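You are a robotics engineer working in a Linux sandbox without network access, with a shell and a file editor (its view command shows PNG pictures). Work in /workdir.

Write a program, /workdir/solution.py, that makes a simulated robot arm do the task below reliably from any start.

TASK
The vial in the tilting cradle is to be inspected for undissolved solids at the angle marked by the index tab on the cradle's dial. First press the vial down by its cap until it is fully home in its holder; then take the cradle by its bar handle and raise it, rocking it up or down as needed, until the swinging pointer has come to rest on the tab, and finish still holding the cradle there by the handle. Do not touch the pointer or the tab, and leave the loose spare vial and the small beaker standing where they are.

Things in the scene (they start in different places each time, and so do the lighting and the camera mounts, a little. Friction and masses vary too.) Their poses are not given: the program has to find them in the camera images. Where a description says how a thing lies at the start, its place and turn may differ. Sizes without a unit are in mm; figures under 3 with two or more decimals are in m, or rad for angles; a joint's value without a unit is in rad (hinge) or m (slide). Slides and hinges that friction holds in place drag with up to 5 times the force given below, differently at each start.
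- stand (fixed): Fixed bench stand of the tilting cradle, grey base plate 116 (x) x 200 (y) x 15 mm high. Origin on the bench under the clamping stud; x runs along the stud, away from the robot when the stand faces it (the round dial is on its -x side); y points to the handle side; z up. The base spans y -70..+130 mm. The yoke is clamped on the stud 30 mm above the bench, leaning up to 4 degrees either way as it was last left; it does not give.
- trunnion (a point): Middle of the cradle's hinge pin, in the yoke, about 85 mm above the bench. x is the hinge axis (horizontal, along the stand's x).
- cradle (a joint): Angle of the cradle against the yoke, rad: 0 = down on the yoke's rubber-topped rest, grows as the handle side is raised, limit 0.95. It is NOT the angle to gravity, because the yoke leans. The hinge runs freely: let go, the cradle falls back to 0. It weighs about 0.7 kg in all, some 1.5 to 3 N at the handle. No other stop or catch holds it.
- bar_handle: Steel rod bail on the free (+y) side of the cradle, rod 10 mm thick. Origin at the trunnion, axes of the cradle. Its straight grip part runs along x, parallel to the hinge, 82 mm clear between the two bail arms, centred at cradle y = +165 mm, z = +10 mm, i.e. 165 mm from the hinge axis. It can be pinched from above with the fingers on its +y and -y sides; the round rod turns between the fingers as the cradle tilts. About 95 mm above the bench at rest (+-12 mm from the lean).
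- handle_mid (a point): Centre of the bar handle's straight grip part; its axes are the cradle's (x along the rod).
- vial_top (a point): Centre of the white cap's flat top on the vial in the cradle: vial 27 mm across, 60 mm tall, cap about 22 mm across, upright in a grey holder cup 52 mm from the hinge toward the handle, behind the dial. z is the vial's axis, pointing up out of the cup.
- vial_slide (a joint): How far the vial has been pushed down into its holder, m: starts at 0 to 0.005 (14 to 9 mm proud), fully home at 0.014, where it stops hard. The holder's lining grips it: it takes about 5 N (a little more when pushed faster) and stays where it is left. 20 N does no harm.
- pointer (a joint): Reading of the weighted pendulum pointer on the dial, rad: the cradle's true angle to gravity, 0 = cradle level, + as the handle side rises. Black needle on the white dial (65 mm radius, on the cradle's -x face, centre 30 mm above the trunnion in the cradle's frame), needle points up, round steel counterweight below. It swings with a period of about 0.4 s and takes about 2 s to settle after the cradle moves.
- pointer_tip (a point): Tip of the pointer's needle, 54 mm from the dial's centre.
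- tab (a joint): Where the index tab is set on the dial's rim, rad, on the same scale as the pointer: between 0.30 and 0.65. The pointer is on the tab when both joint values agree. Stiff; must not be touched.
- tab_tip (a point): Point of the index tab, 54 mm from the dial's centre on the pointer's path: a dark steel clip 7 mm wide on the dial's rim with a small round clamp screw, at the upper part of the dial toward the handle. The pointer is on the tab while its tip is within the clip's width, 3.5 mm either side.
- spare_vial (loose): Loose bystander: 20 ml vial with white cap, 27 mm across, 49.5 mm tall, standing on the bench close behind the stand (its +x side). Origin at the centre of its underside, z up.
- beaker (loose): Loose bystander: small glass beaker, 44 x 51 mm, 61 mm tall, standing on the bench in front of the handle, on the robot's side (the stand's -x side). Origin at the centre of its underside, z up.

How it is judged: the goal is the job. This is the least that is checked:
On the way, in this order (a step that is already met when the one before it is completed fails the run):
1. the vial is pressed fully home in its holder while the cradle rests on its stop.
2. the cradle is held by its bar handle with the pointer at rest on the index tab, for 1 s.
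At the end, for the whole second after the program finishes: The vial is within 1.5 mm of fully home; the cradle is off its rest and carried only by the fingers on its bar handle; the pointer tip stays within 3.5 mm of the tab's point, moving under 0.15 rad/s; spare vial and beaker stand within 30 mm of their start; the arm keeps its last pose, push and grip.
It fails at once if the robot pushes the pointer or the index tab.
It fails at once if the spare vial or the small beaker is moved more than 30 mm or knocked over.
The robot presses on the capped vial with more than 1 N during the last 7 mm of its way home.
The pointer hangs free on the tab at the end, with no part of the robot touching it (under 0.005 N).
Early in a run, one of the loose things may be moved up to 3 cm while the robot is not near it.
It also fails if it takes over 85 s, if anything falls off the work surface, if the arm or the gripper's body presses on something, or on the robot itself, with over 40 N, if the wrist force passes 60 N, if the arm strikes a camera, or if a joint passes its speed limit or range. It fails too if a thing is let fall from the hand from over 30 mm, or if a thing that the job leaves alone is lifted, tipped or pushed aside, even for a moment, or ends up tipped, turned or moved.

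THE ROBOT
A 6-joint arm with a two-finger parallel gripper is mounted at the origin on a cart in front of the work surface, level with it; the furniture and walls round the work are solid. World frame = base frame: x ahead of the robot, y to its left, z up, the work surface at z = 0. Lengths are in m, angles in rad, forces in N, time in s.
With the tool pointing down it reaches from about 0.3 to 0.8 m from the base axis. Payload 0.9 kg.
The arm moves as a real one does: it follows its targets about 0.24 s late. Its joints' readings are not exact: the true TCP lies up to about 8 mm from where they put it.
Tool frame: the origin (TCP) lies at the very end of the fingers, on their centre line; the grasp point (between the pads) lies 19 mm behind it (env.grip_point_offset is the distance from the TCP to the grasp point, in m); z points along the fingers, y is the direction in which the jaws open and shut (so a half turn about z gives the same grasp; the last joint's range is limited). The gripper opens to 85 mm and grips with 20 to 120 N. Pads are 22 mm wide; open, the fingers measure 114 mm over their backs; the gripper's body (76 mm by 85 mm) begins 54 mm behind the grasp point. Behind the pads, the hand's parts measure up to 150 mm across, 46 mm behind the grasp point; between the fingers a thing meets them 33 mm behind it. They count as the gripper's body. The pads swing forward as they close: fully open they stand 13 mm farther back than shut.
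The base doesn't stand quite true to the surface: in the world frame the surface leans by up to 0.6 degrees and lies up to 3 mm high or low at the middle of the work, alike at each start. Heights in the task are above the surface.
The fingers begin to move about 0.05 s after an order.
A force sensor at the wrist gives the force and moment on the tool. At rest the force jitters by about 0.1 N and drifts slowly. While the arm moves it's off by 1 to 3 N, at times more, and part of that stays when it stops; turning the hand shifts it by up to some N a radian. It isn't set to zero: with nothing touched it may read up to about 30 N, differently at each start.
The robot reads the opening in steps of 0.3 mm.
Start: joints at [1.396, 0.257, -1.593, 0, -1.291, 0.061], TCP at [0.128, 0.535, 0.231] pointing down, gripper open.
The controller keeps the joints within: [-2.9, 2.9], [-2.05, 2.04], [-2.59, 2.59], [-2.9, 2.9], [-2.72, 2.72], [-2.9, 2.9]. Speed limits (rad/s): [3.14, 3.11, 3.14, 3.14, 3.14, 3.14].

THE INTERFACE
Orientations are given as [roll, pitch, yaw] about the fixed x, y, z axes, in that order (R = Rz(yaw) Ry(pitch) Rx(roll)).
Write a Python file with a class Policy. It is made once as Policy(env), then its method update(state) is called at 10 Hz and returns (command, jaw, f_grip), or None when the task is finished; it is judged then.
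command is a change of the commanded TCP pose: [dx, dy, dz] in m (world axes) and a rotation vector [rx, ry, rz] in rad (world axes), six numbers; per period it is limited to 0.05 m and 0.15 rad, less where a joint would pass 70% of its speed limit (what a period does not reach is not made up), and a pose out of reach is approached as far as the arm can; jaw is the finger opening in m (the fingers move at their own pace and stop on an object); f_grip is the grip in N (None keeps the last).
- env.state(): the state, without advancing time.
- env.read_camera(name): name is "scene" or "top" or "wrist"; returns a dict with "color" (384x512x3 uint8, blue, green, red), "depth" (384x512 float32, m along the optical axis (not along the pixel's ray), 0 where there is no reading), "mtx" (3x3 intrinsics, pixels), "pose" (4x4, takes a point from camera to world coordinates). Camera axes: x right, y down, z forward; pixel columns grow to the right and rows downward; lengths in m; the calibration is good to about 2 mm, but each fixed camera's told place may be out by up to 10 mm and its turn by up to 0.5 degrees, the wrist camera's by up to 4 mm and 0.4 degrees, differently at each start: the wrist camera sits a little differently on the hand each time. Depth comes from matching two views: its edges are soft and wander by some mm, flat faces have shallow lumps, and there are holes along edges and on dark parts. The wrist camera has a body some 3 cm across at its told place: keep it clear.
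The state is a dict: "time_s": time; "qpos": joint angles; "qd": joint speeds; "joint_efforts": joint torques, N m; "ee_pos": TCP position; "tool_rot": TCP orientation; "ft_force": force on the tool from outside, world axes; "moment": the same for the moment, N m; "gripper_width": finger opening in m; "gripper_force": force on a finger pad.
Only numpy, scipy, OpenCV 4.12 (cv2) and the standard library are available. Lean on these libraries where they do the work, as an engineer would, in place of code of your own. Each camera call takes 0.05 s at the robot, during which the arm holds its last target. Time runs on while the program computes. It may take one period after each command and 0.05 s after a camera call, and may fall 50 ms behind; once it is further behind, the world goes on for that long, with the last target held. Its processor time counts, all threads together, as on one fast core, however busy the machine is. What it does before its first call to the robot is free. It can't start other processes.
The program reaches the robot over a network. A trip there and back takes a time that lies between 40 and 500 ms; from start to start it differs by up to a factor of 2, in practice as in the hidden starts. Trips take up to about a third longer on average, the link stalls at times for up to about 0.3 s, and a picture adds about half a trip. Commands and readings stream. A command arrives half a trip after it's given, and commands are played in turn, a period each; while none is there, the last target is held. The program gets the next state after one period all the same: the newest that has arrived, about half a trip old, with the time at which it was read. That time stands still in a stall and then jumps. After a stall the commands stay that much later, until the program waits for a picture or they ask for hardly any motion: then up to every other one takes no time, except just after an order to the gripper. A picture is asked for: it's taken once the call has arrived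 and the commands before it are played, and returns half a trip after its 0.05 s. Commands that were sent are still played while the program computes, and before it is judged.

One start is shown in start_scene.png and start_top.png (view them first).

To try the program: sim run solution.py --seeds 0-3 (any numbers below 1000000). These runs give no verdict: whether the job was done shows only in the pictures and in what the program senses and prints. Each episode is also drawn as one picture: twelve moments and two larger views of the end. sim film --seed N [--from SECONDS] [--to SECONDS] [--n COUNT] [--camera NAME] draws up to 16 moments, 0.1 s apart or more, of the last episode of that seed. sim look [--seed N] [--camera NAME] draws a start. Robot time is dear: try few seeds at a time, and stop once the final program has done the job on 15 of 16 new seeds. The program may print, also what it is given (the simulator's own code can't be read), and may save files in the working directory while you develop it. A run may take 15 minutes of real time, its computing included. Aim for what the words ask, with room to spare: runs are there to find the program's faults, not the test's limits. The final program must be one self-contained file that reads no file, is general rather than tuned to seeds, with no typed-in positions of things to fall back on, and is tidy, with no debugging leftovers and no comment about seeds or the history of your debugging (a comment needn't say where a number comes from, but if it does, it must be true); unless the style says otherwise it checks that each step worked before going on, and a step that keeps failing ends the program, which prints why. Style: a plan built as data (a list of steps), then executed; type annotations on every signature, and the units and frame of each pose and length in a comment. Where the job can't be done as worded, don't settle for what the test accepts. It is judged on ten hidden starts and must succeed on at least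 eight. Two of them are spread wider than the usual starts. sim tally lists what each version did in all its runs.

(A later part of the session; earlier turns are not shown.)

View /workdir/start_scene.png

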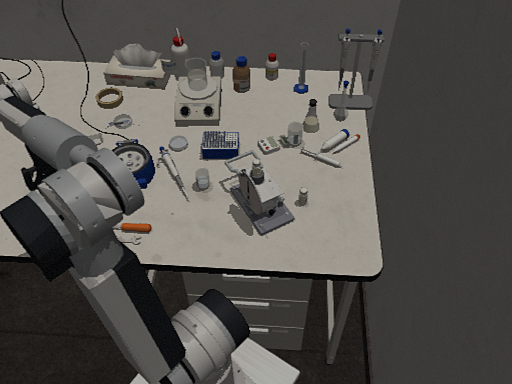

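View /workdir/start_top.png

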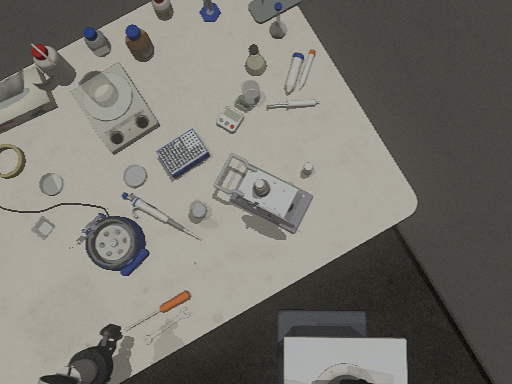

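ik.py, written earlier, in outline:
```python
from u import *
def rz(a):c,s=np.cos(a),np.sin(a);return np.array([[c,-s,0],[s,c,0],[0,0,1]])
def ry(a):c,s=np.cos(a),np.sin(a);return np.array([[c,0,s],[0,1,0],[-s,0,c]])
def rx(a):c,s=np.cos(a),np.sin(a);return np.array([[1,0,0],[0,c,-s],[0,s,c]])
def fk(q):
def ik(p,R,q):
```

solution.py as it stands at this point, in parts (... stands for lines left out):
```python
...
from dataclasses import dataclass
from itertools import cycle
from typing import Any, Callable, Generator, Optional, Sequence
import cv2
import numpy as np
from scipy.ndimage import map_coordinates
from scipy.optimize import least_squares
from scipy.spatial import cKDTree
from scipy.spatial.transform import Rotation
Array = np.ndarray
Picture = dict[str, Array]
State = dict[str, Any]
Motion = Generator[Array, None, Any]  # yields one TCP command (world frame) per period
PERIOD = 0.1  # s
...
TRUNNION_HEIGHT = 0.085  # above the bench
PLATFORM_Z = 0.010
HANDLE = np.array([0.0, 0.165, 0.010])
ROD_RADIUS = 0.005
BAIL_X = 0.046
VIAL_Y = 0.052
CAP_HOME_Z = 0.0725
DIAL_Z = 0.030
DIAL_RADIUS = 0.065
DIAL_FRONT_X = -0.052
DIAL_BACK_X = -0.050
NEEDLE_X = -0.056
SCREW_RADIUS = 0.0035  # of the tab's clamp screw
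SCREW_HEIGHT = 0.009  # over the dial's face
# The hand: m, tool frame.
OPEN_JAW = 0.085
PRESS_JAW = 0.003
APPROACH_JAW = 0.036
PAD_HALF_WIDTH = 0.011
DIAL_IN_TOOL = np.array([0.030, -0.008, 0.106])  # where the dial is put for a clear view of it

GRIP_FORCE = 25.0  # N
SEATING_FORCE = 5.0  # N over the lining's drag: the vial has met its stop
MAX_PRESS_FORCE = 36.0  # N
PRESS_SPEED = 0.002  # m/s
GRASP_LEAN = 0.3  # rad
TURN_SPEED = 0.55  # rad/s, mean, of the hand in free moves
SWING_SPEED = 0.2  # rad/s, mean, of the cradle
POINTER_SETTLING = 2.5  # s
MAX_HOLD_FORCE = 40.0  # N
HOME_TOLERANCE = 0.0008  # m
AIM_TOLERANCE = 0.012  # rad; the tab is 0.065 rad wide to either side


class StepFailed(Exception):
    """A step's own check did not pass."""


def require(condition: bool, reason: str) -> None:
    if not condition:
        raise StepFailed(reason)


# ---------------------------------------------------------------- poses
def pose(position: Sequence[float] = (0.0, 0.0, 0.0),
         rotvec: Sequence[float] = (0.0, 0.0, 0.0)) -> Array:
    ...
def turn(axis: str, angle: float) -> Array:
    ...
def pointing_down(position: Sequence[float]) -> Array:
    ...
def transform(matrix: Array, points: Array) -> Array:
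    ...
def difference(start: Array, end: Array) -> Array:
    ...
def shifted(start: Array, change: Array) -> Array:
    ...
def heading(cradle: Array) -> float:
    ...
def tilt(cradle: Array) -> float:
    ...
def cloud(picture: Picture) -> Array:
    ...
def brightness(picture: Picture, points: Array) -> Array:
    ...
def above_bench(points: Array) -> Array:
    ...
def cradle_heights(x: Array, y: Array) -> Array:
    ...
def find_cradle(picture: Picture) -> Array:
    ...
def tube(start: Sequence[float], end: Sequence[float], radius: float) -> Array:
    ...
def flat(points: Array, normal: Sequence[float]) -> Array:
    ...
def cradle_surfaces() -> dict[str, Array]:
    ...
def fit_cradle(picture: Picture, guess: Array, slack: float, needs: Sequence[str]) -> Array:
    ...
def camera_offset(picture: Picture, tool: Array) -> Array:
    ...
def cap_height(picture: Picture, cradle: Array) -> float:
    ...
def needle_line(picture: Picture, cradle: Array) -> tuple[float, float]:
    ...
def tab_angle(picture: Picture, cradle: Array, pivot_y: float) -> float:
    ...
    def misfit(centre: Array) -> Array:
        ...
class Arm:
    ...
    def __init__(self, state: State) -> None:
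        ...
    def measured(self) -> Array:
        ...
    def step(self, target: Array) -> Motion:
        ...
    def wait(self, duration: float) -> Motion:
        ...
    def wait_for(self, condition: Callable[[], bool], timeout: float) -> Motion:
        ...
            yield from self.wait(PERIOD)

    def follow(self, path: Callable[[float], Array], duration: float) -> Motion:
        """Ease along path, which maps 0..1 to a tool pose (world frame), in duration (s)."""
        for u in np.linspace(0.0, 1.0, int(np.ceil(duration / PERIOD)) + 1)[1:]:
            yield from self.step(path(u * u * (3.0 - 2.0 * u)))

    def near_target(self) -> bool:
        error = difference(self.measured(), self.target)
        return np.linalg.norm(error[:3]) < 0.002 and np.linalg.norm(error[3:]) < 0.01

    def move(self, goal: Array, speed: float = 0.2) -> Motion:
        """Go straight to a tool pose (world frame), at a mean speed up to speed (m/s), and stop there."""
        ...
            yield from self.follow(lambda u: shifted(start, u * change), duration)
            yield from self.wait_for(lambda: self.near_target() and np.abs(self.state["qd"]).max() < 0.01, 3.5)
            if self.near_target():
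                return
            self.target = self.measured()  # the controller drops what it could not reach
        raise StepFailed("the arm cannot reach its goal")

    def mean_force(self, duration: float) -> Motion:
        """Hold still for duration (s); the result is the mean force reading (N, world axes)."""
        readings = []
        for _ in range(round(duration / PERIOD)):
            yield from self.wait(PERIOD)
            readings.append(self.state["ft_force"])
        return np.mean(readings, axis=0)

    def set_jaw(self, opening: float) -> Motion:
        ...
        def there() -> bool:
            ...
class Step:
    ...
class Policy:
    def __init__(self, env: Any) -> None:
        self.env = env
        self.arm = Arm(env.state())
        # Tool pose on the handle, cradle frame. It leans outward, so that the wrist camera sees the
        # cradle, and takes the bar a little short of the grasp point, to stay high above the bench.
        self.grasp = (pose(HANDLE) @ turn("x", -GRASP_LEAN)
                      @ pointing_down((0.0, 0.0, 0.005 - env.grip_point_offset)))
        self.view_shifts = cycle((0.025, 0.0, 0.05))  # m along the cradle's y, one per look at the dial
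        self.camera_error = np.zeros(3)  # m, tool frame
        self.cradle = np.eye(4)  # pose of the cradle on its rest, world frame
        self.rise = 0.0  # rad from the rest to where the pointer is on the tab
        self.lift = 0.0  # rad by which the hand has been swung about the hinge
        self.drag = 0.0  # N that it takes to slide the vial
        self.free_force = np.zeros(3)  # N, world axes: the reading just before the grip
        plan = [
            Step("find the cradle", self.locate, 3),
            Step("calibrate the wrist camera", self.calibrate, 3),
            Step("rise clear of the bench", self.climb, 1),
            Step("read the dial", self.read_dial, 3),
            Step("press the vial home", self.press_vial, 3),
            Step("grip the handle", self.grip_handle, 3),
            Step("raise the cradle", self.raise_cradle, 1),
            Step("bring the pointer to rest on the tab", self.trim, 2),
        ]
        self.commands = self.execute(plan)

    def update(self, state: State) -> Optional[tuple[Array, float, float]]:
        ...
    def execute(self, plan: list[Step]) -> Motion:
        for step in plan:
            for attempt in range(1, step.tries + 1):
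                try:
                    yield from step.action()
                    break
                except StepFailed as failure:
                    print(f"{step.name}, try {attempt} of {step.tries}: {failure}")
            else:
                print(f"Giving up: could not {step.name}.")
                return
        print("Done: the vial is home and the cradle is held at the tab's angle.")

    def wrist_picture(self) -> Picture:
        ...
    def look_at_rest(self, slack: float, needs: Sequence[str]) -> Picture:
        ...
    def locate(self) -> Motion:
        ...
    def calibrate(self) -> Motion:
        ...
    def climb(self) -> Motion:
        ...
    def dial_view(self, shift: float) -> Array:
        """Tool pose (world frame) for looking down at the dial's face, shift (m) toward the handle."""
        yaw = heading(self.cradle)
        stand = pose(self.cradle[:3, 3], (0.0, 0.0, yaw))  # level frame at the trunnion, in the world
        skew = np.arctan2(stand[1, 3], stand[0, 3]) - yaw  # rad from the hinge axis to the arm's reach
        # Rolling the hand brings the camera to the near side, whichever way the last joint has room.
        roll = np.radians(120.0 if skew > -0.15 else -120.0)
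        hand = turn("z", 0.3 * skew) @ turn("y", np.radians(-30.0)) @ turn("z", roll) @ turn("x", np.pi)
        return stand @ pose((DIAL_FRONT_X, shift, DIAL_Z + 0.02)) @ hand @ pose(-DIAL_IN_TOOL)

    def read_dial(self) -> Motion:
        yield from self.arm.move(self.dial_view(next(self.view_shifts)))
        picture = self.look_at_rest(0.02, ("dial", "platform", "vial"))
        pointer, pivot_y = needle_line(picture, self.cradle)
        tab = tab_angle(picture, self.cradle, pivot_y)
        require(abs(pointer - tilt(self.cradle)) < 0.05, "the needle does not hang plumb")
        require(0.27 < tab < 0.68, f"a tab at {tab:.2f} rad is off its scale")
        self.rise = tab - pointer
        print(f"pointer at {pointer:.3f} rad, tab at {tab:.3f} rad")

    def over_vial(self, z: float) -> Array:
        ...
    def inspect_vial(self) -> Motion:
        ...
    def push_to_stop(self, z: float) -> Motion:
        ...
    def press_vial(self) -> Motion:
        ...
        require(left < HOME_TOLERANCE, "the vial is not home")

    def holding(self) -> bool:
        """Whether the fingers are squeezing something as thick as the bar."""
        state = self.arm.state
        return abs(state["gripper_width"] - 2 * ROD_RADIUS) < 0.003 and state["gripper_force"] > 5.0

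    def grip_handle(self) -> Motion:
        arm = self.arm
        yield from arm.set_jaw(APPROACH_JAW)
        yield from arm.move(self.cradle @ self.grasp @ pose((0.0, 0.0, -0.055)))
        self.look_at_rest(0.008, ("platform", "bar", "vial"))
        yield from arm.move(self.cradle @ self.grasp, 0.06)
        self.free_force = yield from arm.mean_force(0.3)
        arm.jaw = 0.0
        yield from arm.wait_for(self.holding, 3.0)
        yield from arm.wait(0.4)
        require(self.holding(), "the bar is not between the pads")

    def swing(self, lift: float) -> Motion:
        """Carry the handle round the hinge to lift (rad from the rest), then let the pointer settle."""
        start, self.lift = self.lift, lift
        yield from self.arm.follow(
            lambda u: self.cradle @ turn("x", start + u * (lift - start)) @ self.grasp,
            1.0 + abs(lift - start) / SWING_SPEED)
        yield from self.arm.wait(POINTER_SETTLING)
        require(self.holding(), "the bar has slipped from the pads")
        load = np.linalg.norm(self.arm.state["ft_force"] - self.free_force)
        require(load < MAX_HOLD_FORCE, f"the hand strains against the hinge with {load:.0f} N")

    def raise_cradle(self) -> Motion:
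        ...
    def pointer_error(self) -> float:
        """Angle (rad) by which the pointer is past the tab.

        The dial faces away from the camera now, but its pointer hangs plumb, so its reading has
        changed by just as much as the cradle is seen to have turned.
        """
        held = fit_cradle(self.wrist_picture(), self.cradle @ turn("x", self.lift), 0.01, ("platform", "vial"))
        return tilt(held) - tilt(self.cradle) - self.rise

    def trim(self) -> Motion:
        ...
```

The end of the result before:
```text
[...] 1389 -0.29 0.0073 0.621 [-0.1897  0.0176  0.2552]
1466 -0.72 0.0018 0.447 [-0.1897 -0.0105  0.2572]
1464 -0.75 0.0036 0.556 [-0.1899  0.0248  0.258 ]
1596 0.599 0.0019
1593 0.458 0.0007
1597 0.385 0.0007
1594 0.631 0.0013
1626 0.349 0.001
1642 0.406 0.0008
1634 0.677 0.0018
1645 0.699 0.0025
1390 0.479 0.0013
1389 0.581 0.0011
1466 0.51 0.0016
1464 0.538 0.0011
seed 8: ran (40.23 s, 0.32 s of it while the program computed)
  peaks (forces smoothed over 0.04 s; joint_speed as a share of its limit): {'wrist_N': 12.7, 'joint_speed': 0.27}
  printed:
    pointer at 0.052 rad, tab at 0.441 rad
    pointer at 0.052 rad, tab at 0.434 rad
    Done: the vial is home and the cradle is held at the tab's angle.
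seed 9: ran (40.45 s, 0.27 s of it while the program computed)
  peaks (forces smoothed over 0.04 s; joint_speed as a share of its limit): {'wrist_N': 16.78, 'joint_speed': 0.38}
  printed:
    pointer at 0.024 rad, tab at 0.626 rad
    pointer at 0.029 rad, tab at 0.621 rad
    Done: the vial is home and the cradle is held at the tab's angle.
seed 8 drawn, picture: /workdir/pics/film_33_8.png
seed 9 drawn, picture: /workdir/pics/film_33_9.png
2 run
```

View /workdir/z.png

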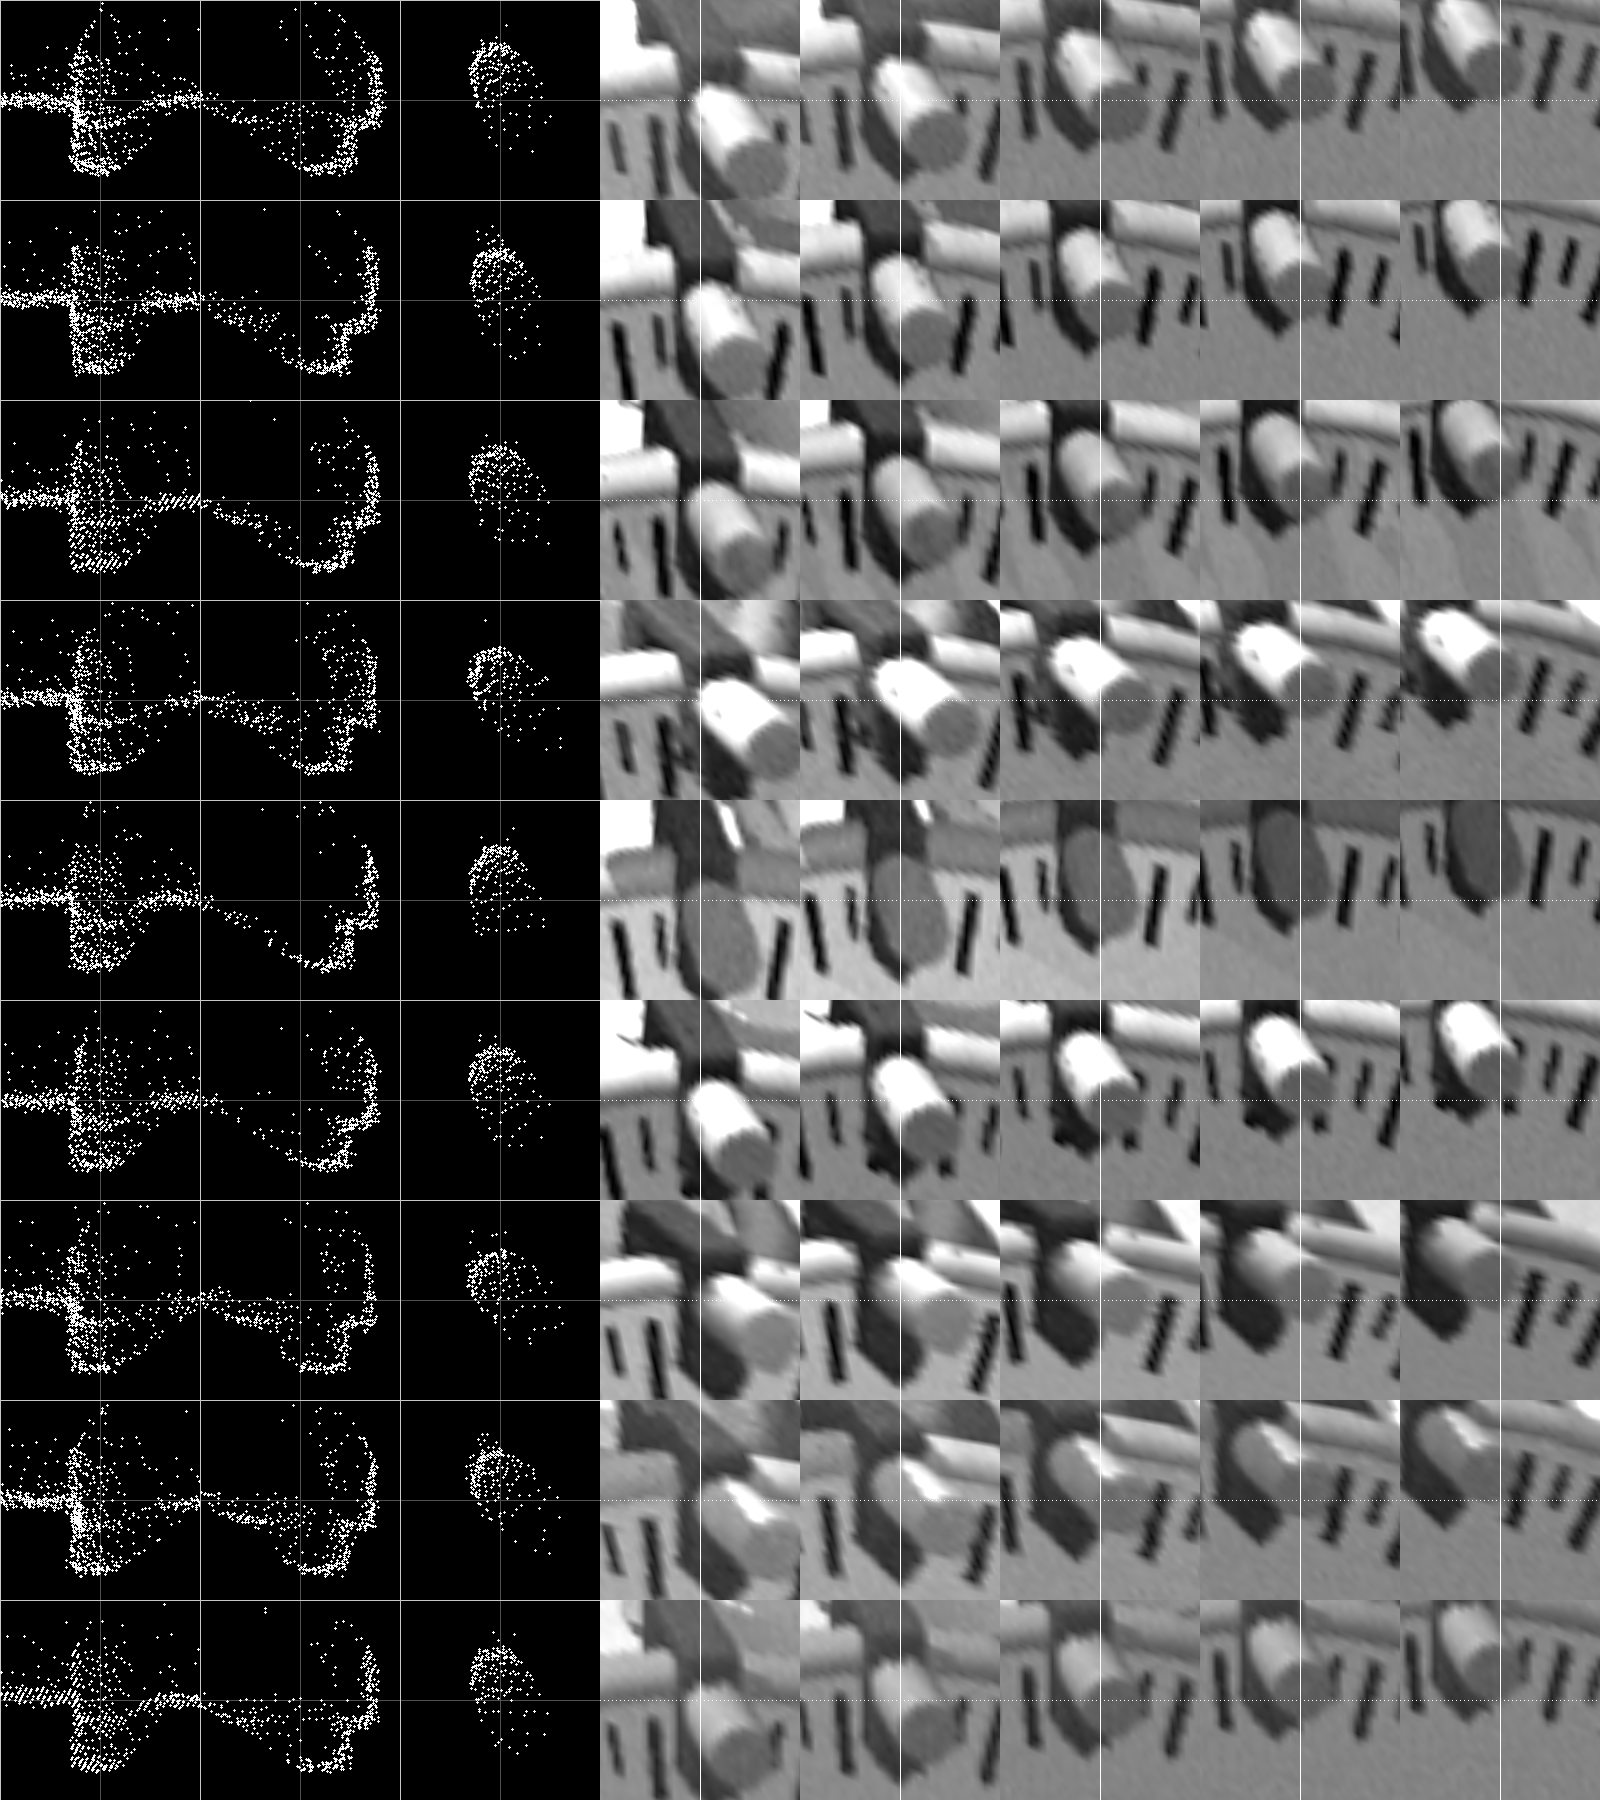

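```bash
cd /workdir; cat > sweep.py <<'E'
from ik import *
import solution as S
class E:
    grip_point_offset=.0187
    def state(s):
        p,R,_,_=fk(Q0);return dict(ee_pos=p,tool_rot=Ro.from_matrix(R).as_euler('xyz'))
out=[]
for x in (.38,.5,.67):
  for y in (-.08,.1,.3):
    for psi in np.radians([-65,-40,-15,10,35]):
        P=S.Policy(E());P.cradle=S.pose((x,y,.085),(0,0,psi));T=P.arm.target;q=Q0;Q=[];v=0;low=9
        for G in [S.pose((0,0,.09))@T,P.dial_view(.025),P.over_vial(.14),P.over_vial(.07),P.over_vial(.14),P.cradle@P.grasp@S.pose((0,0,-.055)),P.cradle@P.grasp,P.cradle@S.turn('x',.36)@P.grasp,P.cradle@S.turn('x',.72)@P.grasp]:
            qs=path(T[:3,3],T[:3,:3],G[:3,3],G[:3,:3],q);c=S.difference(T,G);D=max(np.linalg.norm(c[:3])/.2,np.linalg.norm(c[3:])/.55,.6)
            v=max(v,abs(np.diff(np.vstack([q,qs]),axis=0)).max()*12/D*1.5);q=qs[-1];Q.append(qs);T=G
        Q=np.vstack(Q);out.append(np.r_[x,y,np.degrees(psi),(LIM-abs(Q)).min(),(LIM-abs(Q)).min(0).argmin(),abs(Q[:,4]).min(),abs(Q[:,2]).min(),v])
out=np.array(out);print(out[:,3:].min(0),out[:,-1].max());print(out[(out[:,3]<.15)|(out[:,5]<.3)|(out[:,7]>2)|(out[:,6]<.4)])
E
python3 sweep.py
sed 's/skew > -0.15/skew > 0.15/' solution.py > exp.py; cat >> exp.py <<'E'
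_P=Policy
class Policy(_P):
    n=0
    def grip_handle(s):
        s.n+=1;g=s.grasp
        if s.n==1: s.grasp=g@pose((0,0,-.03))
        try: yield from super().grip_handle()
        finally: s.grasp=g
E
sim run exp.py --seeds 9
```

```text
[-155.5821    0.        0.3049    0.0077    1.028 ] 2513.9087587492527
[[   0.38     -0.08    -40.        0.0963    2.        0.9513    1.4438    1.2001]
 [   0.38     -0.08    -15.        0.0603    2.        1.0039    1.4438    2.2116]
 [   0.38     -0.08     10.       -3.8398    5.        0.9625    1.4438    3.0234]
 [   0.38     -0.08     35.        0.0667    2.        0.8831    1.4438    1.9979]
 [   0.38      0.1     -15.        0.1087    2.        0.9425    1.4438    1.2075]
 [   0.38      0.1      10.        0.0657    2.        0.9943    1.4438    2.4721]
 [   0.38      0.1      35.        0.0525    2.        0.9674    1.4438    1.4412]
 [   0.5      -0.08     10.       -3.8025    5.        0.7754    1.4438    2.311 ]
 [   0.5       0.1      10.        0.2682    2.        0.7437    1.4438    2.0137]
 [   0.5       0.3     -65.        0.7936    4.        0.7478    0.273     4.5183]
 [   0.5       0.3     -40.        0.7248    2.        0.7865    0.4049    3.4557]
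 [   0.5       0.3      35.        0.4281    2.        0.6797    1.4438    2.1037]
 [   0.67     -0.08    -65.      -85.138     0.        0.9679    0.0822 1196.291 ]
 [   0.67     -0.08    -40.        0.6328    2.        0.7783    0.2729    3.5931]
 [   0.67     -0.08     10.       -3.7195    5.        0.6587    1.2296    1.9336]
 [   0.67      0.1     -65.      -53.6903    3.        1.0949    0.0077 1387.5753]
 [   0.67      0.1     -40.       -1.4259    1.        0.8908    0.0202  106.1593]
 [   0.67      0.3     -65.     -155.5821    2.        1.2651    0.0299 1724.8729]
 [   0.67      0.3     -40.     -128.191     2.        0.3049    0.1016 2513.9088]
 [   0.67      0.3     -15.      -20.7743    2.        0.8307    0.0633  696.214 ]]
seed 9: stopped at 20.56 s: the force at the wrist passed 60 N (20.56 s, 0.14 s of it while the program computed)
  peaks (forces smoothed over 0.04 s; joint_speed as a share of its limit): {'wrist_N': 61.22, 'joint_speed': 0.32}
  printed:
    read the dial, try 1 of 3: the arm cannot reach its goal
seed 9 drawn, picture: /workdir/pics/film_34_9.png
1 run
```

View /workdir/pics/film_34_9.png

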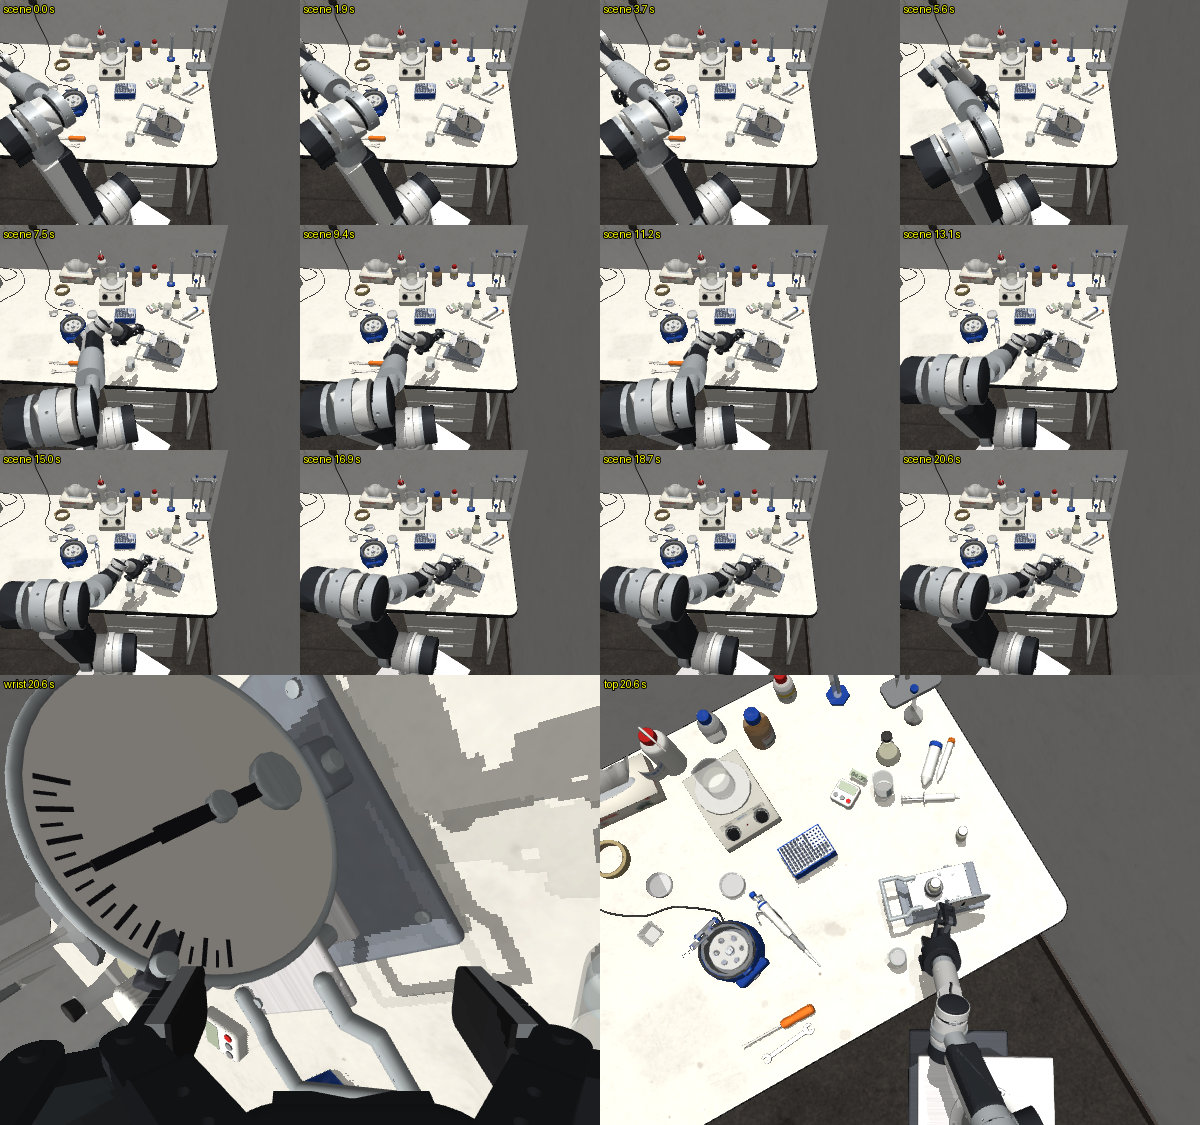

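```bash
cd /workdir; python3 - <<'E'
s=open('solution.py').read()
def rep(a,b):
    global s
    assert s.count(a)==1,a
    s=s.replace(a,b)
rep('''        # Rolling the hand brings the camera to the near side, whichever way the last joint has room.
        roll = np.radians(120.0 if skew > -0.15 else -120.0)
''','''        # Rolling the hand brings the camera to the near side, as far as the last joint has room.
        roll = np.radians(120.0) + min(0.0, skew + 0.1)
''')
rep('''def require(''','''class ArmStuck(Exception):
    """The arm ended far from its goal, so it is not safe to try again."""


def require(''')
a=s.index('    def near_target');b=s.index('    def mean_force')
s=s[:a]+'''    def near_target(self, distance: float = 0.002, angle: float = 0.01) -> bool:
        """Whether the tool is within distance (m) and angle (rad) of its commanded pose."""
        error = difference(self.measured(), self.target)
        return np.linalg.norm(error[:3]) < distance and np.linalg.norm(error[3:]) < angle

    def arrived(self) -> bool:
        return self.near_target() and np.abs(self.state["qd"]).max() < 0.01

    def move(self, goal: Array, speed: float = 0.2) -> Motion:
        """Go straight to a tool pose (world frame), at a mean speed up to speed (m/s), and stop there."""
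        for _ in range(2):
            start, change = self.target, difference(self.target, goal)
            duration = max(np.linalg.norm(change[:3]) / speed, np.linalg.norm(change[3:]) / TURN_SPEED, 0.6)
            yield from self.follow(lambda u: shifted(start, u * change), duration)
            yield from self.wait_for(self.arrived, 3.5)
            if self.near_target():
                return
            if not self.near_target(0.04, 0.2):
                break
            self.target = self.measured()  # the controller drops what a period does not reach
        raise ArmStuck("the arm does not reach its goal")

'''+s[b:]
rep('''{step.tries}: {failure}")
''','''{step.tries}: {failure}")
                except ArmStuck as failure:
                    print(f"Giving up: could not {step.name}: {failure}.")
                    return
''')
a=s.index('        # Tool pose on the handle, cradle frame.');b=s.index('        self.view_shifts')
s=s[:a]+s[b:]
rep('''        self.drag = 0.0''','''        self.lean = GRASP_LEAN  # rad, outward from the cradle's z, at which the hand takes the handle
        self.drag = 0.0''')
rep('''    def grip_handle(self) -> Motion:
        arm = self.arm
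        yield from arm.set_jaw(APPROACH_JAW)
        yield from arm.move(self.cradle @ self.grasp @ pose((0.0, 0.0, -0.055)))
''','''    def on_handle(self, lift: float) -> Array:
        """Tool pose (world frame) that holds the handle with the cradle lift (rad) off its rest.

        The hand leans outward, so that the wrist camera sees the cradle. If it had to start with
        less lean, the bar turns between the pads until the rest is made up. The bar is taken a
        little short of the grasp point, which keeps the fingertips high above the bench.
        """
        lean = min(GRASP_LEAN, self.lean + lift)
        return (self.cradle @ turn("x", lift) @ pose(HANDLE) @ turn("x", -lean)
                @ pointing_down((0.0, 0.0, 0.005 - self.env.grip_point_offset)))

    def standoff(self) -> Array:
        """Tool pose (world frame) from which the hand goes straight in to the resting handle."""
        return self.on_handle(0.0) @ pose((0.0, 0.0, -0.055))

    def choose_lean(self) -> None:
        """Lean the hand outward as far as the arm's reach allows."""
        for self.lean in np.linspace(GRASP_LEAN, -0.1, 9):
            if np.linalg.norm(transform(self.standoff(), WRIST) - SHOULDER) < WRIST_REACH:
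                return

    def grip_handle(self) -> Motion:
        arm = self.arm
        self.choose_lean()
        yield from arm.set_jaw(APPROACH_JAW)
        yield from arm.move(self.standoff())
''')
rep('arm.move(self.cradle @ self.grasp, 0.06)','arm.move(self.on_handle(0.0), 0.06)')
rep('''        yield from self.arm.follow(
            lambda u: self.cradle @ turn("x", start + u * (lift - start)) @ self.grasp,
            1.0 + abs(lift - start) / SWING_SPEED)
''','''        duration = 1.0 + abs(lift - start) / SWING_SPEED
        yield from self.arm.follow(lambda u: self.on_handle(start + u * (lift - start)), duration)
''')
rep('''
GRIP_FORCE =''','''WRIST = np.array([0.0, 0.0, -0.308])

# The arm: m, world frame.
SHOULDER = np.array([0.0, 0.0, 0.271])
WRIST_REACH = 0.84  # from shoulder to wrist with the elbow still bent

GRIP_FORCE =''')
rep('''        for self.lean in np.linspace(GRASP_LEAN, -0.1, 9):
''','''        for lean in np.linspace(GRASP_LEAN, -0.1, 9):
            self.lean = float(lean)
''')
rep('self.cradle @ turn("x", self.lift), 0.01, ("platform", "vial"))','self.cradle @ turn("x", self.lift), 0.01, ("platform", "bail"))')
open('solution.py','w').write(s)
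w=open('sweep.py').read()
w=w.replace('T=P.arm.target;','P.choose_lean();T=P.arm.target;').replace("P.cradle@P.grasp@S.pose((0,0,-.055)),P.cradle@P.grasp,P.cradle@S.turn('x',.36)@P.grasp,P.cradle@S.turn('x',.72)@P.grasp","P.standoff(),P.on_handle(0),P.on_handle(.2),P.on_handle(.4),P.on_handle(.72)").replace('(.38,.5,.67)','(.38,.5,.58,.65)').replace('.min(),v]','.min(),P.lean,v]').replace('out[:,7]>2','out[:,8]>2')
open('sweep.py','w').write(w)
E
python3 sweep.py
sed 's/min(0.0, skew + 0.1)/min(0.0, skew - 0.55)/; s/^WRIST_REACH = 0.84/WRIST_REACH = 0.5/' solution.py > exp.py; cat >> exp.py <<'E'
_P=Policy
class Policy(_P):
    n=0
    def on_handle(s,l): return super().on_handle(l)@pose((0,0,-.03*(s.n==1)))
    def grip_handle(s):
        s.n+=1
        yield from super().grip_handle()
E
sim run exp.py --seeds 9-10
```

```text
[ 0.0603  1.      0.6542  0.3015 -0.1     1.0141] 3.381687263565806
[[  0.38    -0.08   -40.       0.0963   2.       0.9513   1.4438   0.3      1.2001]
 [  0.38    -0.08   -15.       0.0603   2.       1.0039   1.4438   0.3      2.2116]
 [  0.38    -0.08    10.       0.0915   2.       0.9627   1.4438   0.3      2.8419]
 [  0.38    -0.08    35.       0.0667   2.       0.8831   1.4438   0.3      2.7471]
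 [  0.38     0.1    -15.       0.1087   2.       0.9426   1.4438   0.3      1.2075]
 [  0.38     0.1     10.       0.0657   2.       0.9943   1.4438   0.3      2.4721]
 [  0.38     0.1     35.       0.1214   2.       0.9678   1.4438   0.3      3.3817]
 [  0.5      0.1     10.       0.2682   2.       0.7437   1.4438   0.3      2.0137]
 [  0.5      0.1     35.       0.3024   2.       0.8084   1.4438   0.3      2.3289]
 [  0.5      0.3    -65.       0.9345   2.       0.7478   0.6051   0.2      2.2352]
 [  0.5      0.3     35.       0.4281   2.       0.6797   1.4438   0.3      2.1037]
 [  0.58    -0.08   -65.       0.6054   2.       0.8488   0.5751   0.3      2.4841]
 [  0.58     0.1    -65.       0.7689   2.       0.7787   0.6068   0.2      2.2007]
 [  0.58     0.1    -40.       0.5838   2.       0.8918   0.6659   0.3      2.0899]
 [  0.58     0.3     35.       0.5823   2.       0.6643   1.2883   0.3      2.1248]
 [  0.65     0.3    -65.       0.7941   1.       0.9003   0.3015  -0.1      2.8386]
 [  0.65     0.3    -40.       0.8603   1.       0.9596   0.4287  -0.1      2.1961]]
seed 9: ran (50.36 s, 0.28 s of it while the program computed)
  peaks (forces smoothed over 0.04 s; joint_speed as a share of its limit): {'wrist_N': 22.45, 'joint_speed': 0.3}
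  printed:
    pointer at 0.028 rad, tab at 0.631 rad
    vial 10.1 mm proud before, 0.2 mm after; drag 12.3 N
    grip the handle, try 1 of 3: the bar is not between the pads
    by the cradle's tilt the pointer is -0.028 rad from the tab
    by the cradle's tilt the pointer is +0.004 rad from the tab
    Done: the vial is home and the cradle is held at the tab's angle.
seed 10: ran (49.43 s, 0.37 s of it while the program computed)
  peaks (forces smoothed over 0.04 s; joint_speed as a share of its limit): {'wrist_N': 22.39, 'joint_speed': 0.21}
  printed:
    pointer at 0.000 rad, tab at 0.353 rad
    vial 10.5 mm proud before, -0.1 mm after; drag 11.9 N
    grip the handle, try 1 of 3: the bar is not between the pads
    by the cradle's tilt the pointer is -0.046 rad from the tab
    by the cradle's tilt the pointer is -0.001 rad from the tab
    Done: the vial is home and the cradle is held at the tab's angle.
seed 9 drawn, picture: /workdir/pics/film_36_9.png
seed 10 drawn, picture: /workdir/pics/film_36_10.png
2 run
```

View /workdir/pics/film_36_10.png

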